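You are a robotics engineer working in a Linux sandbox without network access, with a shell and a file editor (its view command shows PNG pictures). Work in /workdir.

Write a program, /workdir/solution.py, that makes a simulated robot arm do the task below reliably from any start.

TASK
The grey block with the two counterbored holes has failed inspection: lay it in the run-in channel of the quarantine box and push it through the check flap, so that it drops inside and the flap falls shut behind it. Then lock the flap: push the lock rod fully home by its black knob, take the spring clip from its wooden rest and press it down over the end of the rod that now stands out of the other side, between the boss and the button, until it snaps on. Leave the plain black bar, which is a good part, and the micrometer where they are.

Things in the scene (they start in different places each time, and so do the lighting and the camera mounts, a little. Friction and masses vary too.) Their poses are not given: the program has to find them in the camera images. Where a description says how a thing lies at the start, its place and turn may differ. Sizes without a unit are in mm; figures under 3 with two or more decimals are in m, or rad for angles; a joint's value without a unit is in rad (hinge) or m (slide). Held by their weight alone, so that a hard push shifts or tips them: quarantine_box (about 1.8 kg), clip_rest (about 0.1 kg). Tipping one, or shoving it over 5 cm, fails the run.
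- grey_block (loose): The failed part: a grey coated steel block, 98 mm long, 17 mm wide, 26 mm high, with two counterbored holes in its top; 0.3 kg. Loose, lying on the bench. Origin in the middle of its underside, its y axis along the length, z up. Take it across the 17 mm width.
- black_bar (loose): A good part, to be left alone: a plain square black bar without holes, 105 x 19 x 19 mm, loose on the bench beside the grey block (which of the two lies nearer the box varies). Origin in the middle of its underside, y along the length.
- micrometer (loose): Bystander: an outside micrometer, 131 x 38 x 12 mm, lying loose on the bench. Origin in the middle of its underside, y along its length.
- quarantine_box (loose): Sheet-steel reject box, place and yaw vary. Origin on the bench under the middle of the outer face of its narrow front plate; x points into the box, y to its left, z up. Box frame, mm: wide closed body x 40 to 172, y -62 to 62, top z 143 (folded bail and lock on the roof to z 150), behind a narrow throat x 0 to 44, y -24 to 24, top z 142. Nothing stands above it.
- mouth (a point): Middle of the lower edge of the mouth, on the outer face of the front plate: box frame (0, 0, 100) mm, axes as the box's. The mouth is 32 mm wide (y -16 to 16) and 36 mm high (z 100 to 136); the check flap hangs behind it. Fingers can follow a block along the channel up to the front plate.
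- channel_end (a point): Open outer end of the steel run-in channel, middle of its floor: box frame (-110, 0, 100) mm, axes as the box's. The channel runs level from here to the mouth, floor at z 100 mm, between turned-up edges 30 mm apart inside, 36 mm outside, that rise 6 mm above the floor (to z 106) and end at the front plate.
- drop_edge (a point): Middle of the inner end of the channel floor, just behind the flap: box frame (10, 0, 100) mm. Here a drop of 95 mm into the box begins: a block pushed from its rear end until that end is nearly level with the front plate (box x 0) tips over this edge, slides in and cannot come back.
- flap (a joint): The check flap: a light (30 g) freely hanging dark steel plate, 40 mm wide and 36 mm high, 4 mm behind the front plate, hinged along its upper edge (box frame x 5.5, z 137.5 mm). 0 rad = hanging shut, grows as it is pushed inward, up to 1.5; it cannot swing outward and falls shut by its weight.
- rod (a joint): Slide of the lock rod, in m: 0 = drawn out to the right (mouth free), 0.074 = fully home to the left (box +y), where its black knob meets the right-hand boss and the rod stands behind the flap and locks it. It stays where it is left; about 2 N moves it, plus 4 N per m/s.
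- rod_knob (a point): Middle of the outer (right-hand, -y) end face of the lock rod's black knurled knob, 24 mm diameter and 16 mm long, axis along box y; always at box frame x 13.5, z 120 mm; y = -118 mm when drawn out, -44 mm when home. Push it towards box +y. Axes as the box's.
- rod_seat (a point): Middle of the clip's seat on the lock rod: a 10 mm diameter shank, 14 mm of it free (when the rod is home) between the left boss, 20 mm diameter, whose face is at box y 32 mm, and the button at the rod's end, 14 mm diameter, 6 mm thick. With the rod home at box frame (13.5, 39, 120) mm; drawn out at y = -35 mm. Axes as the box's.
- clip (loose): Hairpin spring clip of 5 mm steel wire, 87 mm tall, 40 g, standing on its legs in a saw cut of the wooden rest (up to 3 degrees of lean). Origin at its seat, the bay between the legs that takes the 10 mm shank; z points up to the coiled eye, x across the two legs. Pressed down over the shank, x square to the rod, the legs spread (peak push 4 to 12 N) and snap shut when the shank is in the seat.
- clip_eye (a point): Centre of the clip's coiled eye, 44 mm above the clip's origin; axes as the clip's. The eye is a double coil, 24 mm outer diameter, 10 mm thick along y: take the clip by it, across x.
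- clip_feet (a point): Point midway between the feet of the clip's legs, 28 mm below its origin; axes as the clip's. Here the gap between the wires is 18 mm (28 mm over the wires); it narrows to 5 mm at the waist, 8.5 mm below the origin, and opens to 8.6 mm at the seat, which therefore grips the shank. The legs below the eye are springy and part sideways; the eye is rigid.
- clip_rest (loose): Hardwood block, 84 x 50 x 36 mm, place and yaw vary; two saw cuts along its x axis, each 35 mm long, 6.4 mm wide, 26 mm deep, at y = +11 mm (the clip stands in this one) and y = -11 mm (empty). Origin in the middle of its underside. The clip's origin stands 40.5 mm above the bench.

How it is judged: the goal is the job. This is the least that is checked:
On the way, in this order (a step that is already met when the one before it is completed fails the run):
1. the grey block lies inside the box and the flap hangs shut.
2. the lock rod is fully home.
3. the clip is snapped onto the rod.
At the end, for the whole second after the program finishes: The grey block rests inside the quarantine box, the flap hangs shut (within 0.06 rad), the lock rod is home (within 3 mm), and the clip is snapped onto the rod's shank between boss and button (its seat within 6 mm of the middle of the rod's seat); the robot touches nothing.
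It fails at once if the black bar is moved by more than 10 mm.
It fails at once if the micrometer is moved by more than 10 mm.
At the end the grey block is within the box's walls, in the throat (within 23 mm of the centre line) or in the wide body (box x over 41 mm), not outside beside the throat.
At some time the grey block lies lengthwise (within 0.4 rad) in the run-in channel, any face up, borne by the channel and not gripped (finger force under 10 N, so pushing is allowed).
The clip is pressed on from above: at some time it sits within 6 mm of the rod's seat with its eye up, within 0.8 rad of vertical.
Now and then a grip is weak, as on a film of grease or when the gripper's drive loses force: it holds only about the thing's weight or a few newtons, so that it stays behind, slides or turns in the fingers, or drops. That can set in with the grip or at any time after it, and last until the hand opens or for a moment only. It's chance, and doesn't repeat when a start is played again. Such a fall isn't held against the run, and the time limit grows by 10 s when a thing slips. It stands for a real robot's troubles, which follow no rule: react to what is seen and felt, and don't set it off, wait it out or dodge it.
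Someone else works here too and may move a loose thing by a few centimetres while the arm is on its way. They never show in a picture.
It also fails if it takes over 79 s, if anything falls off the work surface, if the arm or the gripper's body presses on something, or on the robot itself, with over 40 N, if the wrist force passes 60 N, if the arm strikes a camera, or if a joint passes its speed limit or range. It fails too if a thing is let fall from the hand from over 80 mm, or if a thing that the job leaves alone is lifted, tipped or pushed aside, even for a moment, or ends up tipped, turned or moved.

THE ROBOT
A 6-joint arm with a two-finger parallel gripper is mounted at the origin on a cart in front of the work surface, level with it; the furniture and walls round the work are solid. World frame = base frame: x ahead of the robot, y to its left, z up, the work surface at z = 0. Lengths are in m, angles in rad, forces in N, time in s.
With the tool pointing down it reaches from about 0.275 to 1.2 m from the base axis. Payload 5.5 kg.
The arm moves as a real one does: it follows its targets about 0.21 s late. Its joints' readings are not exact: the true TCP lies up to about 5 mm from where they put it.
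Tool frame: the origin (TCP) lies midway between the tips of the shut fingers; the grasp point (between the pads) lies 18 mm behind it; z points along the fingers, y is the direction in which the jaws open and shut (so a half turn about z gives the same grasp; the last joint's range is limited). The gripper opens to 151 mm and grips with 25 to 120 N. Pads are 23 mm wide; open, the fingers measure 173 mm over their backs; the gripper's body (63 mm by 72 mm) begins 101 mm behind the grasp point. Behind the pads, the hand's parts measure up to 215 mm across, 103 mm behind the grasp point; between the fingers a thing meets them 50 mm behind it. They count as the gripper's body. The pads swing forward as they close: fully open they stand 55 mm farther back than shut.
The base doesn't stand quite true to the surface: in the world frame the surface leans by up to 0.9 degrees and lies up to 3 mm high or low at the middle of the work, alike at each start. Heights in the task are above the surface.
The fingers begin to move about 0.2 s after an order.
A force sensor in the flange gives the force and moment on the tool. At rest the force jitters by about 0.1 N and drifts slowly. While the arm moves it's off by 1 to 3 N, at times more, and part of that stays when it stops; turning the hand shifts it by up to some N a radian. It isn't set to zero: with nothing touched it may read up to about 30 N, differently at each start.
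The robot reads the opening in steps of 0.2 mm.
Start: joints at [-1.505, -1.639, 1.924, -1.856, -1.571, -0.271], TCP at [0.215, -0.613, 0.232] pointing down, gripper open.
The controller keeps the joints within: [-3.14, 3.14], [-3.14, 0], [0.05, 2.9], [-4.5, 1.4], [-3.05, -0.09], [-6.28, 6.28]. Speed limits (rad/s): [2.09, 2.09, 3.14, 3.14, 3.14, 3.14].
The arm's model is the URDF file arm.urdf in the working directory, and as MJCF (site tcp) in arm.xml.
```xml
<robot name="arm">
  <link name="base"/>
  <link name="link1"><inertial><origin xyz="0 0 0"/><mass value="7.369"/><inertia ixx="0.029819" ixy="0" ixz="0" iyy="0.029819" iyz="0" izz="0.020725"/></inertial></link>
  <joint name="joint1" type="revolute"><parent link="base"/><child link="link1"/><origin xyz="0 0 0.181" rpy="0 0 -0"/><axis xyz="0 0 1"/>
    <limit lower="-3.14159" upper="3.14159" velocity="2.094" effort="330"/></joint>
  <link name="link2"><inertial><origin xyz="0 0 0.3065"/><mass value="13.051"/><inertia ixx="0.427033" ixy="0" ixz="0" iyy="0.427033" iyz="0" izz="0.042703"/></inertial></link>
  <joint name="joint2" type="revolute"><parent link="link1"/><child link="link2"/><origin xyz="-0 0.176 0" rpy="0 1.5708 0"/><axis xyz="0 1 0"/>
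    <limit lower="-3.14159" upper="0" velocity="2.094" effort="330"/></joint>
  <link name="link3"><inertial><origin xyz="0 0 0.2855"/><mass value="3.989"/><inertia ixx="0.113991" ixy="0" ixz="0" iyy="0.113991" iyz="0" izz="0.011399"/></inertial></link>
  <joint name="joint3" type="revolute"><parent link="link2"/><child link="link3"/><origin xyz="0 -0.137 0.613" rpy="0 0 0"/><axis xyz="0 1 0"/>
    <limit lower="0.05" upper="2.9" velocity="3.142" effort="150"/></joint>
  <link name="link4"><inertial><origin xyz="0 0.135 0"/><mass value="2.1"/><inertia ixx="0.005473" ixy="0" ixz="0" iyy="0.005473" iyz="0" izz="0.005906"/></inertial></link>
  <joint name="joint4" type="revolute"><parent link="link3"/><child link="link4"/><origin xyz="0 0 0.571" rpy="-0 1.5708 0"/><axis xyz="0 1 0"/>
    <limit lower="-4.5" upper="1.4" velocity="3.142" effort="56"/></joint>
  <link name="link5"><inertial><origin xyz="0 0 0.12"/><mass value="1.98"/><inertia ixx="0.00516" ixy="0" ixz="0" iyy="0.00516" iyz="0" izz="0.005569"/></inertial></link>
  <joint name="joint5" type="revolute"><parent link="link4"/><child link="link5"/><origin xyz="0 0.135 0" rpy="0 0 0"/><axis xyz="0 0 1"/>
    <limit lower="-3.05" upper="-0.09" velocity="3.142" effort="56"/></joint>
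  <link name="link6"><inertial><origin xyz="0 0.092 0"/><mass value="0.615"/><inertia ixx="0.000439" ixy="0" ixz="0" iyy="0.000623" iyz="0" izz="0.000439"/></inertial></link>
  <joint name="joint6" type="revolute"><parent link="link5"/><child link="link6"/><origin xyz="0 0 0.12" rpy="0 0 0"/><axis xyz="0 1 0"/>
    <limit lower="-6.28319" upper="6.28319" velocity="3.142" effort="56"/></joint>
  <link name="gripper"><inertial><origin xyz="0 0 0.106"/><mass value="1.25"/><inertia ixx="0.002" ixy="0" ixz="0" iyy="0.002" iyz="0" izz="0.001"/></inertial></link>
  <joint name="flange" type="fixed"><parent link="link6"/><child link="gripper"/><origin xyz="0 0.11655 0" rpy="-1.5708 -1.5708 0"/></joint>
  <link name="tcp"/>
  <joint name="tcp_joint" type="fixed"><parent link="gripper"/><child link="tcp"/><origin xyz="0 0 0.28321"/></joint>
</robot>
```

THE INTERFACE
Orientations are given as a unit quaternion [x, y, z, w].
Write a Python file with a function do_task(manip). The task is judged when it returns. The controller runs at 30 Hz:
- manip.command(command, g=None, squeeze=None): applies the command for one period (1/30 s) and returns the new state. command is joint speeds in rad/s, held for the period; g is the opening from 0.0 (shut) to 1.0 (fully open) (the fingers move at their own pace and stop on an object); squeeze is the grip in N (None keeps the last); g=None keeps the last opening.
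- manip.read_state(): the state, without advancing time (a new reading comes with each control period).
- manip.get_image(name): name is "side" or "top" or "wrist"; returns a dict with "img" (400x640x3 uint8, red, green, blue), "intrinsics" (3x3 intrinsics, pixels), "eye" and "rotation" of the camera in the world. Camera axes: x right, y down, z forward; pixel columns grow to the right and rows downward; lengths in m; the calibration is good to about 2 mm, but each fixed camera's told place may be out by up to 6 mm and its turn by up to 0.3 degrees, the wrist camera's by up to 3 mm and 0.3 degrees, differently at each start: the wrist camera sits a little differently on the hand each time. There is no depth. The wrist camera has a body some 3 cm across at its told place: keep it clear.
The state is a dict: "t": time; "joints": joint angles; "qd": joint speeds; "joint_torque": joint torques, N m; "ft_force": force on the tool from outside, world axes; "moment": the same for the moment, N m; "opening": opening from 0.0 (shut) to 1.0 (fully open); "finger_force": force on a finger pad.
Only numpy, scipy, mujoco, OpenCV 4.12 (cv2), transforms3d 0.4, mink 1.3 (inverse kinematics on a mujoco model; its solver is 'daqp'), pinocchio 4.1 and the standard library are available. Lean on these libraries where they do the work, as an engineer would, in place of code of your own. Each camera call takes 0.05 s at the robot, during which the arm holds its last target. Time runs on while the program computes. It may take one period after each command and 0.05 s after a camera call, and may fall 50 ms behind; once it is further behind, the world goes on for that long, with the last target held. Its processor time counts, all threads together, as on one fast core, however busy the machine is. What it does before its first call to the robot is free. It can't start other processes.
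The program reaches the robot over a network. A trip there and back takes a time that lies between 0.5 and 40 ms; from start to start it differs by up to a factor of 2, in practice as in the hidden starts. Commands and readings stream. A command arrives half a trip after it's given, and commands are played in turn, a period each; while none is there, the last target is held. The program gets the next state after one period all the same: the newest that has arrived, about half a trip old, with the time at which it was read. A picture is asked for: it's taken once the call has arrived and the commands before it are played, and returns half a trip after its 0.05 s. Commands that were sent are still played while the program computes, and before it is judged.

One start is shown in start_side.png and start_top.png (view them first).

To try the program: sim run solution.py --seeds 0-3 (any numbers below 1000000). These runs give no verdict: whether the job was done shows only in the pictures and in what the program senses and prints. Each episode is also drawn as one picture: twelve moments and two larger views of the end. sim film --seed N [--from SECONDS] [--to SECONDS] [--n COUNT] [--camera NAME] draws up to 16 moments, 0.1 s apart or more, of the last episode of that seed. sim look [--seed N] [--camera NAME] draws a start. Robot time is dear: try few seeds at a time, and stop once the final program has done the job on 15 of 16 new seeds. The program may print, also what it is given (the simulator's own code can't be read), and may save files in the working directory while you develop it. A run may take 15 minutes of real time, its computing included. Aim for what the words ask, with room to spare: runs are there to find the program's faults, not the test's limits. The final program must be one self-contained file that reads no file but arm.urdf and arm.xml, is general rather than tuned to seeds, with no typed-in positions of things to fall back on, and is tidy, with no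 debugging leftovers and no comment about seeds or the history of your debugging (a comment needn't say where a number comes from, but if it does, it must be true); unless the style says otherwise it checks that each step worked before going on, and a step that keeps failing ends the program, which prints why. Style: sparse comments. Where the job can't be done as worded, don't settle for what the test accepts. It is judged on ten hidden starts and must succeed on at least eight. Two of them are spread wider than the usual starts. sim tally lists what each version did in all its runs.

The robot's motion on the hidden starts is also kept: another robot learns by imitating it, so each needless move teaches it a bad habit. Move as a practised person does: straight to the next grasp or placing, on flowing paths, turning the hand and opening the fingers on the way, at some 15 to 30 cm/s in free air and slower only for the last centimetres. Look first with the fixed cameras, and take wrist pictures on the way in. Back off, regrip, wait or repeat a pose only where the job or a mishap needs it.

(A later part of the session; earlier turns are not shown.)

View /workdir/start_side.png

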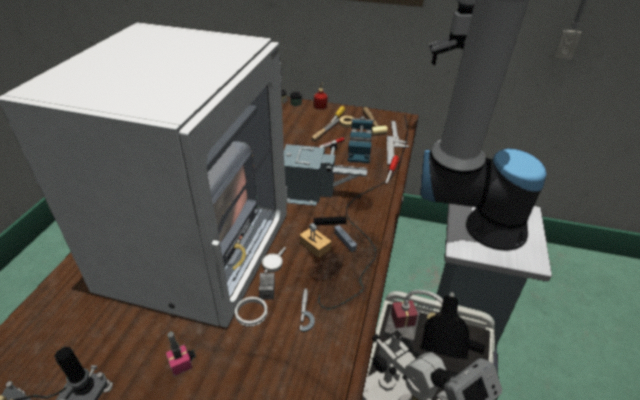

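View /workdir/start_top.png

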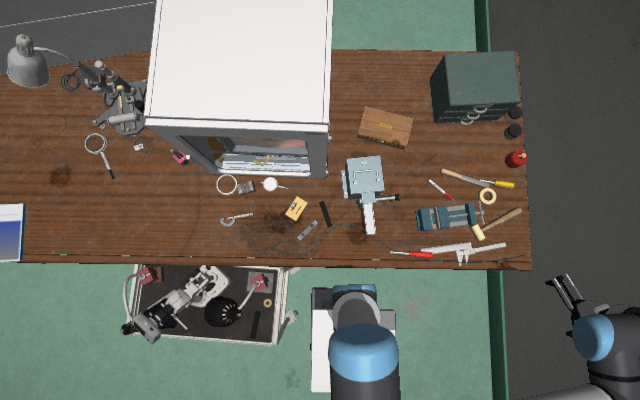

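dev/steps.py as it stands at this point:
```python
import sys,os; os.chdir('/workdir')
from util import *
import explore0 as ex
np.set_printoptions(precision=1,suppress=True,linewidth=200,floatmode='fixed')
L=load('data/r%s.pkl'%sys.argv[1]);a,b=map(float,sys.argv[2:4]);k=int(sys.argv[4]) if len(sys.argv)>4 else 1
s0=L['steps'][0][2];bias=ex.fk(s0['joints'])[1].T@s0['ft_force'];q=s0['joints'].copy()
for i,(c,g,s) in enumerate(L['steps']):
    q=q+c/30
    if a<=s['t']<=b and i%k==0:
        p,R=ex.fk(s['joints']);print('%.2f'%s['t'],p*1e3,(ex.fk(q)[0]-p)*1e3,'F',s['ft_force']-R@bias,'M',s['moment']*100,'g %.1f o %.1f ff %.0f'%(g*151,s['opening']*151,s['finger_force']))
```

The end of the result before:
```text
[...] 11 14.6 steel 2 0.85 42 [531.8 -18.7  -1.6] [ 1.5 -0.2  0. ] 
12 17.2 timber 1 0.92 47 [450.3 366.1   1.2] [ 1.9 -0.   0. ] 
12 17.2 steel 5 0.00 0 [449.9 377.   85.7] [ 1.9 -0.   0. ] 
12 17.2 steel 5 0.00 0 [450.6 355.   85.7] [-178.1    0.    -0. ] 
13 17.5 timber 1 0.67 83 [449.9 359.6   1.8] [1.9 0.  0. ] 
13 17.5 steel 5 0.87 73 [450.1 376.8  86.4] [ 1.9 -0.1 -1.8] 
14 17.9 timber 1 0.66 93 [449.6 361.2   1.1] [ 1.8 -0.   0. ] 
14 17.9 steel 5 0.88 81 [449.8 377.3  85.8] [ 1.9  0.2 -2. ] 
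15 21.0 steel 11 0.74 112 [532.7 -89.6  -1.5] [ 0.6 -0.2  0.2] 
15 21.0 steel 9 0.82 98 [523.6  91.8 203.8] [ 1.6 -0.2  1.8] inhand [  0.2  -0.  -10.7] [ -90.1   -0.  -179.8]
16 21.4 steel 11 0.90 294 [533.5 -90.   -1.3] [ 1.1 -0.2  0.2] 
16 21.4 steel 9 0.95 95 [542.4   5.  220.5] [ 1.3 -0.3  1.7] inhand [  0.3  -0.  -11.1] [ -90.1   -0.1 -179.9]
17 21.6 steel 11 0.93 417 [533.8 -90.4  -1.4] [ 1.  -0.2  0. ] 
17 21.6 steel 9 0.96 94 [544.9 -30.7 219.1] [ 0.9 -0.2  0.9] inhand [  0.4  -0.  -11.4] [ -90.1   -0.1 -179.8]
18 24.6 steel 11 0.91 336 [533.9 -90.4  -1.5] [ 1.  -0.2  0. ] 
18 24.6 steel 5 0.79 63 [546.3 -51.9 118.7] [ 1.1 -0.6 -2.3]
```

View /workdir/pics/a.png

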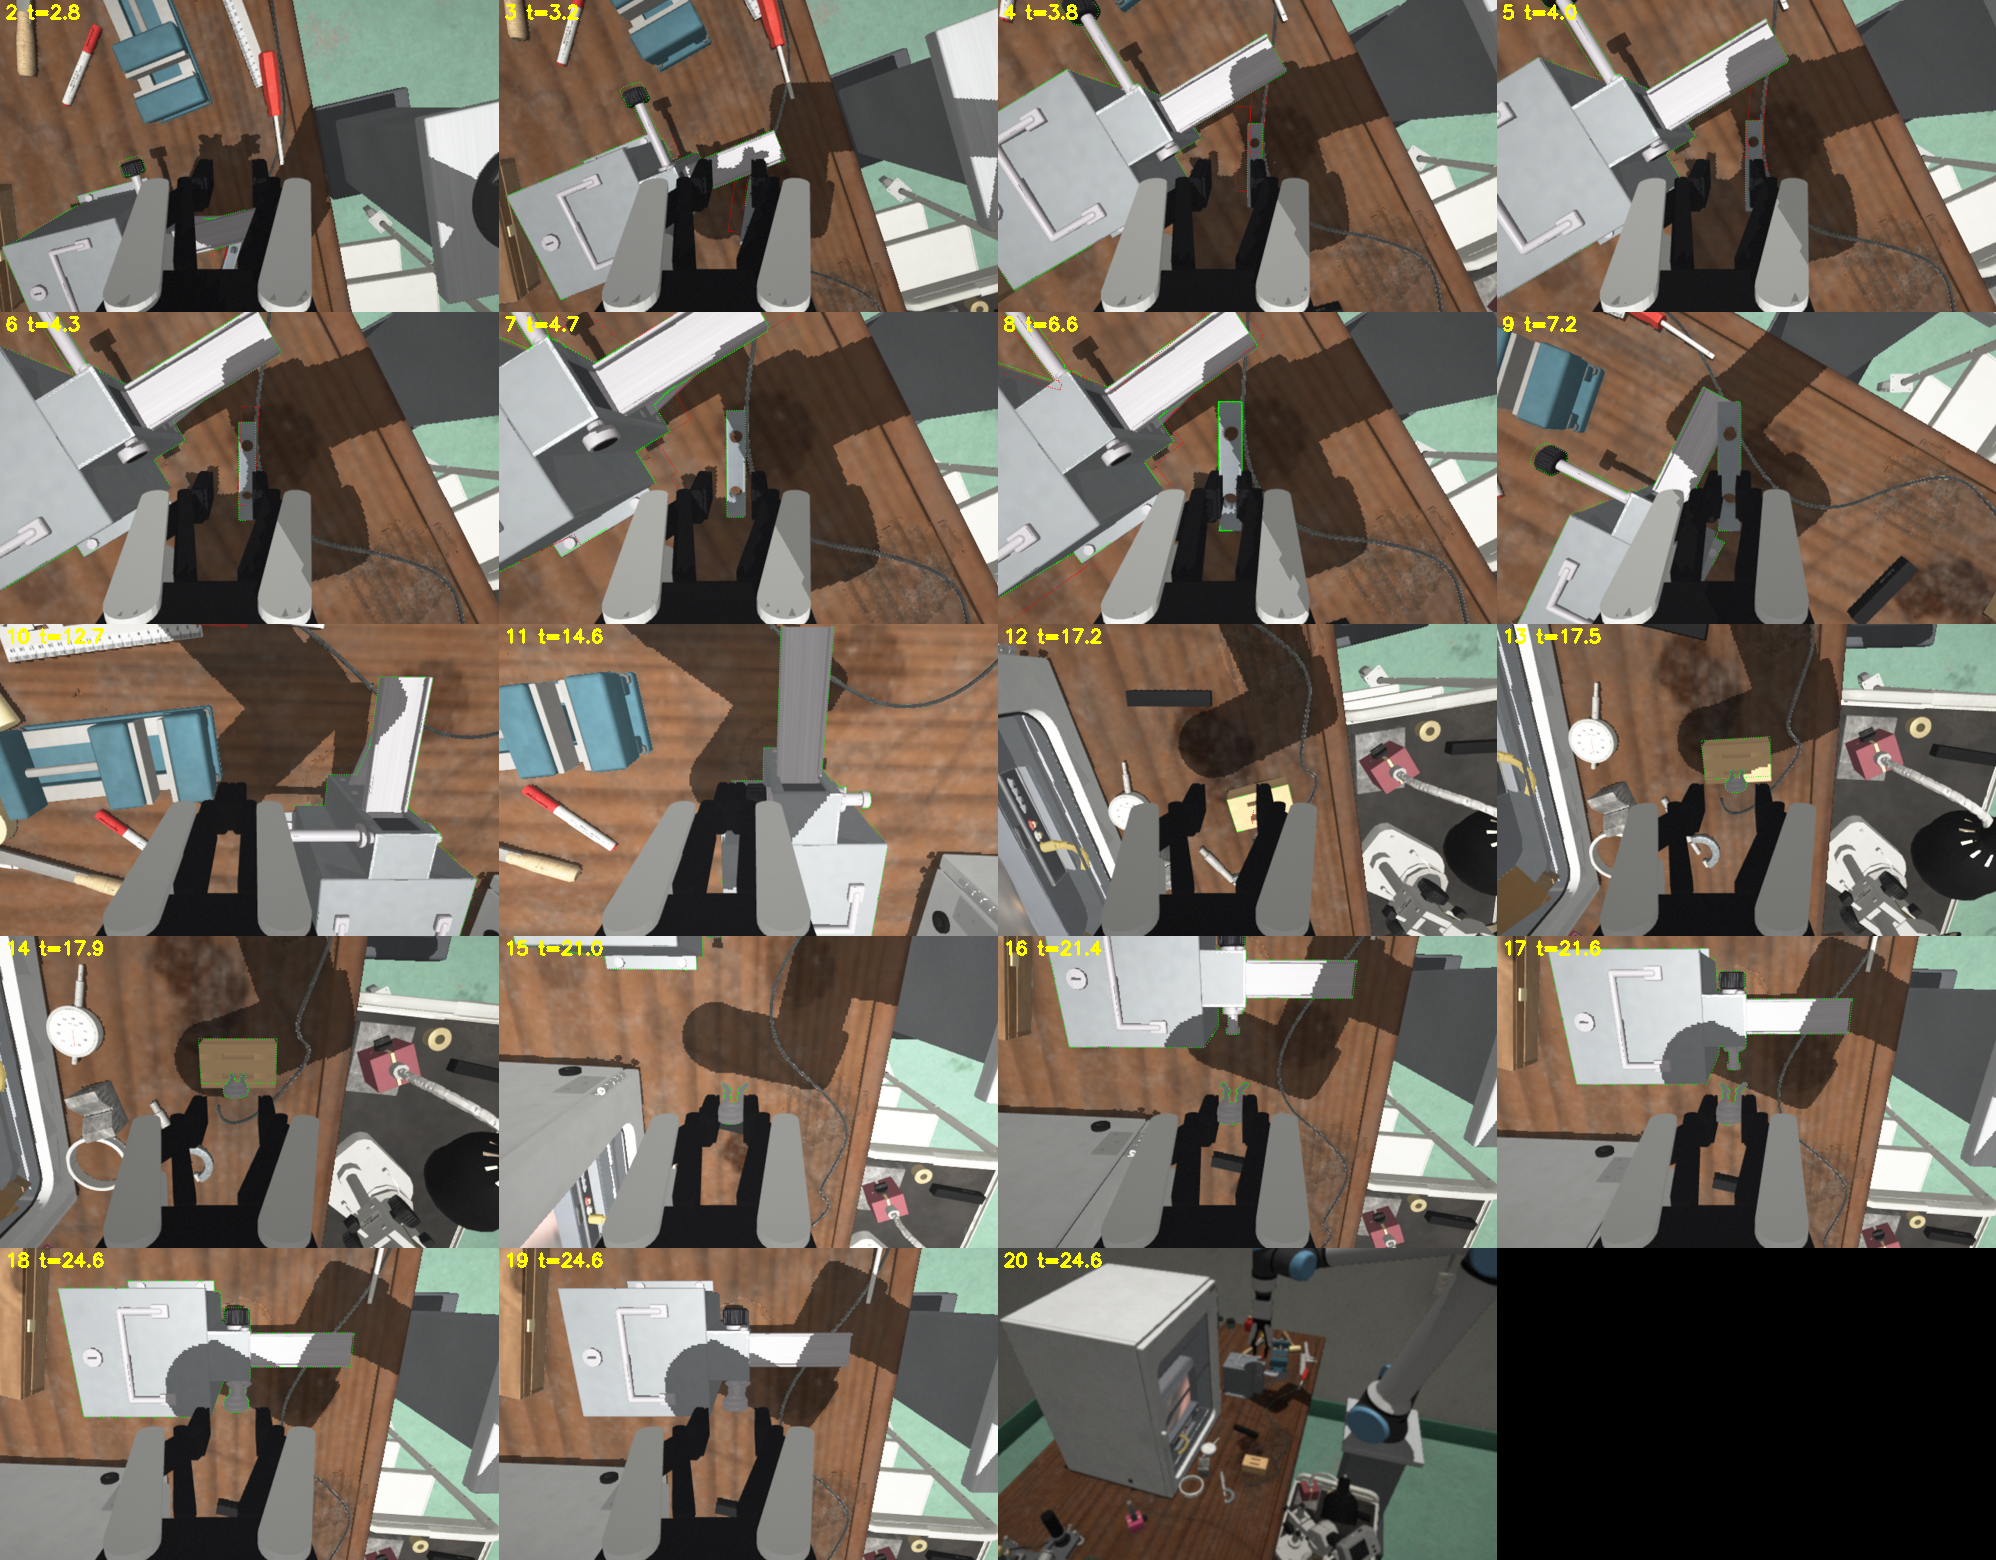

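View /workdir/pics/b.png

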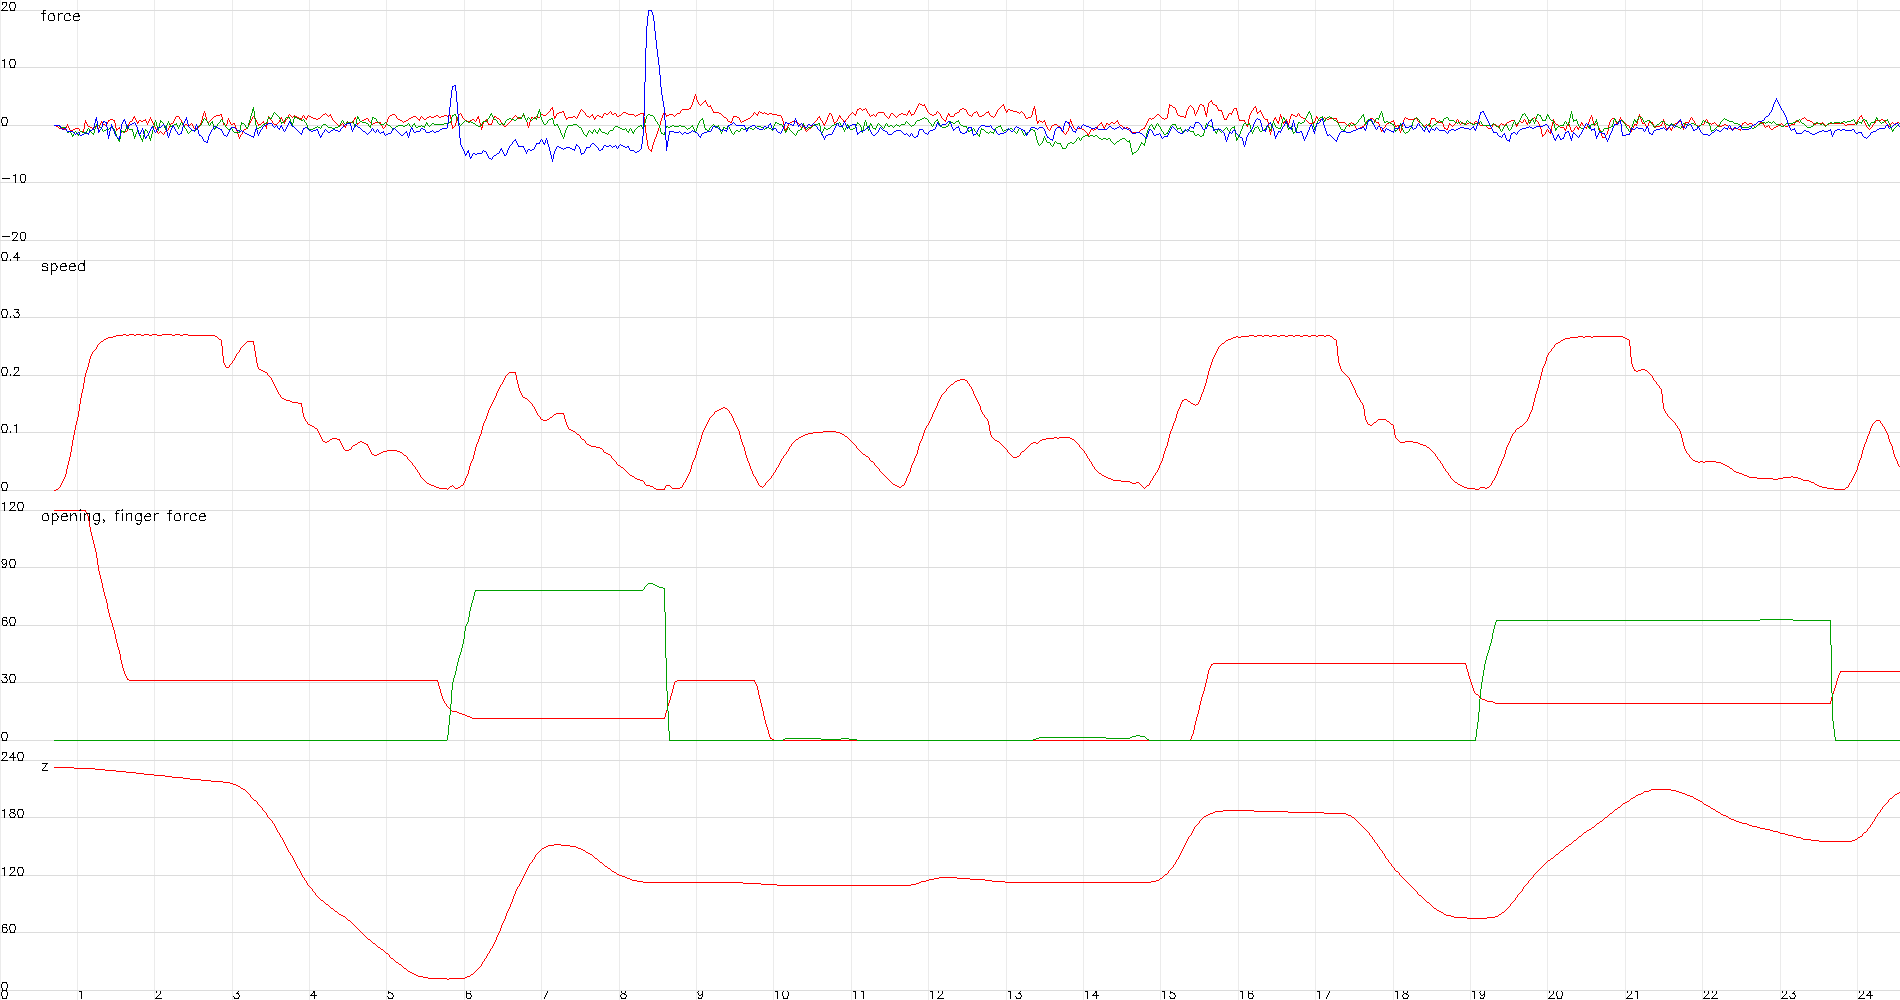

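```bash
cd /workdir/dev; python3 steps.py 3 8.1 8.75; python3 steps.py 3 14.3 15.0; python3 steps.py 3 22.6 23.8 2; python3 steps.py 1 7.7 8.7 | tail -22
```

```text
8.12 [490.1 -94.0 116.3] [ 0.5 -0.2 -4.2] F [ 1.8 -1.3 -3.7] M [  -2.3 -125.8    1.9] g 0.0 o 11.0 ff 78
8.15 [490.1 -94.0 115.4] [ 0.4 -0.2 -3.7] F [ 1.8 -0.7 -4.4] M [  -2.2 -125.7    2.9] g 0.0 o 11.0 ff 78
8.18 [490.2 -94.0 114.7] [ 0.4 -0.1 -3.3] F [ 1.9 -1.5 -4.5] M [  -2.1 -125.9    2.6] g 0.0 o 11.0 ff 78
8.22 [490.2 -94.0 114.0] [ 0.3 -0.1 -3.0] F [ 1.5 -0.7 -4.8] M [  -2.5 -125.0    2.7] g 0.0 o 11.0 ff 78
8.25 [490.3 -94.1 113.4] [ 0.3 -0.1 -2.8] F [ 1.8 -0.3 -4.6] M [  -2.1 -124.9    2.7] g 0.0 o 11.0 ff 78
8.28 [490.3 -94.1 112.8] [ 0.3 -0.1 -2.7] F [ 2.0 -0.1 -4.0] M [  -1.8 -125.2    1.9] g 0.0 o 11.0 ff 78
8.32 [490.3 -94.1 112.3] [ 0.2 -0.1 -2.5] F [ 2.0 -0.8 -1.2] M [  3.7 -92.9   0.6] g 0.0 o 11.0 ff 78
8.35 [490.4 -94.1 112.1] [ 0.2 -0.0 -2.7] F [-2.0  1.6 16.3] M [ 78.7 245.4 -22.8] g 0.0 o 11.0 ff 81
8.38 [490.6 -94.3 112.0] [-0.2  0.2  0.1] F [-4.2  1.8 22.7] M [ 94.1 372.2 -28.2] g 0.0 o 11.0 ff 81
8.42 [490.8 -94.5 112.0] [-0.4  0.3  0.2] F [-4.5  1.7 24.1] M [ 96.8 413.1 -30.1] g 31.0 o 11.0 ff 82
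8.45 [490.9 -94.5 112.1] [-0.5  0.4  0.2] F [-3.3  1.5 18.9] M [ 79.8 310.8 -24.1] g 31.0 o 11.0 ff 81
8.48 [490.9 -94.5 112.1] [-0.5  0.3  0.2] F [-1.8  0.7 14.0] M [ 44.1 207.2 -15.9] g 31.0 o 11.0 ff 80
8.52 [490.9 -94.5 112.2] [-0.5  0.3  0.2] F [-0.2 -0.1  9.6] M [ 10.0 100.5  -5.8] g 31.0 o 11.0 ff 80
8.55 [490.8 -94.5 112.2] [-0.5  0.3  0.2] F [ 1.0 -1.4  5.6] M [-21.5   9.2   2.9] g 31.0 o 11.0 ff 79
8.58 [490.8 -94.5 112.2] [-0.4  0.3  0.2] F [ 2.3 -1.6  2.7] M [-45.8 -66.4   9.8] g 31.0 o 11.0 ff 79
8.62 [490.7 -94.3 112.1] [-0.3  0.2  0.3] F [ 1.4 -0.2 -4.4] M [   0.7 -120.8    2.0] g 31.0 o 15.0 ff 31
8.65 [490.4 -94.2 112.0] [-0.1  0.0  0.5] F [ 1.8 -0.4 -1.1] M [ -0.4 -83.0   2.2] g 31.0 o 19.9 ff 0
8.68 [490.4 -94.1 112.1] [-0.0 -0.0  0.4] F [ 1.8 -0.1 -1.1] M [ -1.8 -87.1   2.1] g 31.0 o 25.4 ff 0
8.72 [490.4 -94.1 112.2] [-0.6 -0.0  0.3] F [ 1.4 -0.2 -1.2] M [ -1.1 -87.1   3.0] g 31.0 o 30.1 ff 0
8.75 [490.4 -94.2 112.2] [-1.6 -0.0  0.2] F [ 2.0 -0.3 -1.3] M [ -1.6 -89.5   2.2] g 31.0 o 30.9 ff 0
14.30 [ 548.0 -152.1  112.3] [0.1 3.7 0.0] F [ 0.2 -2.5 -0.7] M [-86.2  85.1   6.5] g 0.0 o -0.0 ff 1
14.33 [ 548.0 -151.4  112.3] [0.1 3.6 0.0] F [ 0.1 -2.3 -0.2] M [-86.5  85.1   6.2] g 0.0 o -0.0 ff 1
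14.37 [ 548.0 -150.8  112.3] [0.1 3.5 0.0] F [ 0.4 -2.9 -0.4] M [-87.8  84.8   6.7] g 0.0 o -0.0 ff 1
14.40 [ 548.0 -150.3  112.3] [0.1 3.4 0.0] F [ 0.3 -3.4 -0.8] M [-87.7  79.1   7.2] g 0.0 o -0.0 ff 1
14.43 [ 548.0 -149.7  112.3] [0.1 3.3 0.0] F [ 0.7 -2.9 -0.4] M [-88.2  82.3   7.3] g 0.0 o -0.0 ff 1
14.47 [ 548.0 -149.2  112.3] [0.1 3.2 0.0] F [ 0.0 -2.7 -0.3] M [-87.7  83.7   6.2] g 0.0 o -0.0 ff 1
14.50 [ 547.9 -148.7  112.3] [0.1 3.2 0.0] F [-0.2 -2.4 -0.7] M [-86.2  85.3   6.3] g 0.0 o -0.0 ff 1
14.53 [ 547.9 -148.2  112.3] [0.1 3.2 0.0] F [-0.6 -2.4 -0.4] M [-87.6  85.5   6.5] g 0.0 o -0.0 ff 1
14.57 [ 547.9 -147.7  112.3] [0.1 3.1 0.0] F [-0.4 -2.8 -0.8] M [-88.1  78.2   6.3] g 0.0 o -0.0 ff 1
14.60 [ 547.9 -147.2  112.3] [0.1 3.1 0.0] F [-1.0 -2.7 -0.6] M [-87.0  82.8   6.7] g 0.0 o -0.0 ff 1
14.63 [ 547.9 -146.8  112.3] [0.1 3.2 0.0] F [-1.4 -5.2 -1.5] M [-177.5   96.7    6.8] g 0.0 o -0.0 ff 2
14.72 [ 547.8 -145.7  112.3] [ 0.1 -1.3  0.3] F [-1.4 -4.2 -1.3] M [-172.0   88.8    3.3] g 0.0 o -0.0 ff 2
14.75 [ 547.8 -145.4  112.3] [ 0.1 -2.0  0.8] F [-0.9 -3.0 -1.6] M [-144.2   83.4    3.0] g 0.0 o -0.0 ff 2
14.78 [ 547.8 -145.5  112.4] [ 0.2 -2.6  1.6] F [-0.6 -3.6 -2.1] M [-129.6   70.3    2.9] g 0.0 o -0.0 ff 2
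14.82 [ 547.8 -145.7  112.4] [ 0.3 -3.2  2.6] F [ 0.2 -1.7 -2.4] M [-55.3  31.4   2.7] g 0.0 o -0.0 ff 1
14.85 [ 547.8 -145.9  112.6] [ 0.3 -4.0  3.7] F [ 1.2 -0.3 -0.8] M [ 1.6 -2.2  2.1] g 0.0 o -0.0 ff 0
14.88 [ 547.9 -146.4  113.0] [ 0.3 -4.7  5.4] F [ 1.0  0.1 -0.9] M [ 1.1 -3.0  2.3] g 0.0 o -0.0 ff 0
14.92 [ 547.9 -147.0  113.6] [ 0.2 -5.2  7.6] F [ 1.3 -0.7 -1.8] M [-0.6 -3.2  1.9] g 0.0 o -0.0 ff 0
14.95 [ 547.9 -147.7  114.4] [ 0.1 -5.6 10.3] F [ 1.8  0.3 -1.6] M [-0.7 -3.0  1.3] g 0.0 o -0.0 ff 0
14.98 [ 547.9 -148.5  115.5] [-0.1 -5.9 13.4] F [ 1.6 -0.2 -1.5] M [-1.9 -1.8  2.0] g 0.0 o 0.0 ff 0
22.65 [546.0 -51.0 171.1] [ 0.1 -0.0 -4.3] F [ 0.0 -0.6 -0.0] M [ 0.2 10.4  2.0] g 0.0 o 19.1 ff 62
22.72 [546.0 -51.0 169.7] [ 0.1 -0.0 -4.2] F [0.0 0.1 0.5] M [-0.3 16.9  1.7] g 0.0 o 19.1 ff 63
22.78 [546.0 -51.0 168.3] [ 0.0  0.0 -4.2] F [0.3 0.4 0.8] M [ 1.4 22.6  3.0] g 0.0 o 19.1 ff 63
22.85 [546.1 -51.0 167.0] [-0.0  0.0 -4.2] F [-0.1  0.6  1.6] M [ 0.2 31.5  2.0] g 0.0 o 19.1 ff 63
22.92 [546.1 -51.0 165.7] [-0.1  0.1 -4.3] F [-0.7  0.6  3.5] M [-0.0 43.8  2.1] g 0.0 o 19.1 ff 63
22.98 [546.2 -51.1 164.5] [-0.1  0.1 -4.4] F [-0.0  0.2  3.9] M [-1.5 53.2  2.4] g 0.0 o 19.1 ff 63
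23.05 [546.2 -51.1 163.1] [-0.1  0.1 -4.4] F [-0.2 -0.2  2.4] M [-2.1 46.8  2.9] g 0.0 o 19.1 ff 63
23.12 [546.1 -51.0 161.6] [-0.0  0.1 -4.2] F [-0.1  0.3 -0.5] M [-1.5 30.2  2.4] g 0.0 o 19.1 ff 63
23.18 [546.0 -51.0 160.1] [ 0.1  0.0 -3.9] F [ 0.2  0.5 -0.6] M [ 0.1 13.1  2.6] g 0.0 o 19.1 ff 62
23.25 [545.9 -50.9 158.7] [ 0.1 -0.0 -3.3] F [ 0.5  0.9 -1.5] M [0.7 5.0 3.1] g 0.0 o 19.1 ff 62
23.32 [545.9 -50.9 157.5] [ 0.1 -0.0 -2.7] F [ 1.3  0.1 -0.9] M [0.5 5.9 2.9] g 0.0 o 19.1 ff 62
23.38 [545.9 -50.9 156.5] [ 0.1 -0.0 -1.9] F [ 0.7 -0.4 -1.3] M [-0.4  5.9  3.0] g 0.0 o 19.1 ff 62
23.45 [545.9 -50.9 155.8] [ 0.1 -0.0 -1.2] F [ 0.2  0.3 -1.6] M [-0.0  6.9  2.6] g 0.0 o 19.1 ff 63
23.52 [546.0 -50.9 155.3] [ 0.1 -0.0 -0.7] F [ 0.2  0.0 -1.2] M [ 1.3 10.9  2.3] g 36.0 o 19.1 ff 63
23.58 [546.0 -50.9 155.0] [ 0.1 -0.0 -0.4] F [-0.0 -0.2 -1.2] M [ 1.1 13.5  2.4] g 36.0 o 19.1 ff 63
23.65 [546.0 -51.0 154.8] [ 0.1 -0.0 -0.2] F [ 0.3  0.4 -0.9] M [ 0.9 15.2  3.1] g 36.0 o 19.1 ff 63
23.72 [546.0 -50.9 154.7] [ 0.1 -0.0 -0.0] F [ 0.2  0.4 -1.0] M [ 1.6 -2.9  2.8] g 36.0 o 28.1 ff 0
23.78 [546.0 -51.0 154.7] [ 0.0 -0.0  0.5] F [ 0.2  0.3 -1.0] M [ 0.9 -3.5  2.3] g 36.0 o 35.8 ff 0
7.97 [ 540.8 -122.9  109.3] [ 0.3 -0.2 -2.1] F [-2.5 -2.9 -2.4] M [-2.3  7.9  5.9] g 0.0 o 12.8 ff 62
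8.01 [ 540.9 -122.9  108.9] [ 0.3 -0.2 -1.9] F [-2.8 -2.5 -1.6] M [1.4 5.5 6.3] g 0.0 o 12.8 ff 62
8.04 [ 540.9 -122.9  108.6] [ 0.2 -0.1 -1.8] F [-3.1 -2.2  1.4] M [29.3 23.4  3.1] g 0.0 o 12.8 ff 63
8.07 [ 541.0 -122.9  108.3] [-0.1  0.0  0.3] F [-3.8 -1.3  4.0] M [33.9 55.7  1.1] g 0.0 o 12.8 ff 63
8.11 [ 541.1 -123.0  108.2] [-0.2  0.1  0.5] F [-3.8 -1.6  5.4] M [36.1 74.1  1.1] g 31.0 o 12.8 ff 63
8.14 [ 541.1 -123.0  108.2] [-0.2  0.1  0.6] F [-3.9 -1.4  5.8] M [32.6 80.2  0.6] g 31.0 o 12.8 ff 63
8.18 [ 541.1 -123.0  108.2] [-0.2  0.1  0.5] F [-4.0 -1.5  5.0] M [24.8 77.4  1.8] g 31.0 o 12.8 ff 63
8.21 [ 541.1 -123.0  108.3] [-0.2  0.1  0.5] F [-3.9 -1.9  3.4] M [10.1 62.6  2.9] g 31.0 o 12.8 ff 63
8.24 [ 541.1 -123.0  108.4] [-0.1  0.1  0.4] F [-3.8 -2.2  2.8] M [ 0.4 49.0  4.3] g 31.0 o 12.8 ff 63
8.28 [ 541.0 -123.0  108.5] [-0.1  0.1  0.4] F [-3.8 -2.5  1.8] M [-8.8 36.4  5.2] g 31.0 o 12.8 ff 63
8.31 [ 541.0 -122.9  108.5] [-0.0  0.1  0.5] F [-3.2 -2.3 -1.5] M [1.7 2.5 5.8] g 31.0 o 16.7 ff 7
8.34 [ 540.9 -122.9  108.5] [ 0.0 -0.0  0.5] F [-2.7 -2.8  0.8] M [-0.9  6.7  5.7] g 31.0 o 22.0 ff 0
8.38 [ 540.9 -122.9  108.6] [-0.0  0.0  0.4] F [-3.4 -2.7  1.2] M [-1.5  6.0  7.1] g 31.0 o 27.2 ff 0
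8.41 [ 540.9 -122.9  108.7] [-0.5 -0.1  0.3] F [-3.2 -2.4  0.9] M [-1.6  5.7  6.1] g 31.0 o 30.5 ff 0
8.44 [ 540.9 -122.9  108.8] [-1.6 -0.3  0.3] F [-3.4 -2.4  0.6] M [-1.4  4.2  5.3] g 31.0 o 30.9 ff 0
8.47 [ 540.8 -122.9  108.8] [-3.1 -0.6  0.3] F [-2.9 -2.5  0.5] M [-0.9  1.9  5.6] g 31.0 o 30.9 ff 0
8.51 [ 540.6 -123.0  108.9] [-5.0 -0.9  0.3] F [-2.9 -2.7  0.9] M [-1.0 -0.2  5.8] g 31.0 o 30.9 ff 0
8.54 [ 540.2 -123.1  108.9] [-7.2 -1.3  0.3] F [-3.1 -2.2  0.3] M [-0.4 -2.1  5.8] g 31.0 o 30.9 ff 0
8.57 [ 539.4 -123.2  109.0] [-9.7 -1.8  0.4] F [-2.7 -2.6  0.1] M [-0.1 -3.8  6.0] g 31.0 o 30.9 ff 0
8.61 [ 538.3 -123.4  109.0] [-12.3  -2.3   0.5] F [-2.9 -1.5  0.1] M [ 0.7 -4.9  4.1] g 31.0 o 30.9 ff 0
8.64 [ 536.9 -123.7  109.1] [-15.1  -2.8   0.6] F [-3.3 -2.2  0.3] M [ 0.2 -7.0  5.6] g 31.0 o 30.9 ff 0
8.68 [ 535.0 -124.1  109.2] [-18.0  -3.3   0.7] F [-2.9 -2.7 -0.4] M [-0.1 -7.5  6.4] g 31.0 o 30.9 ff 0
```

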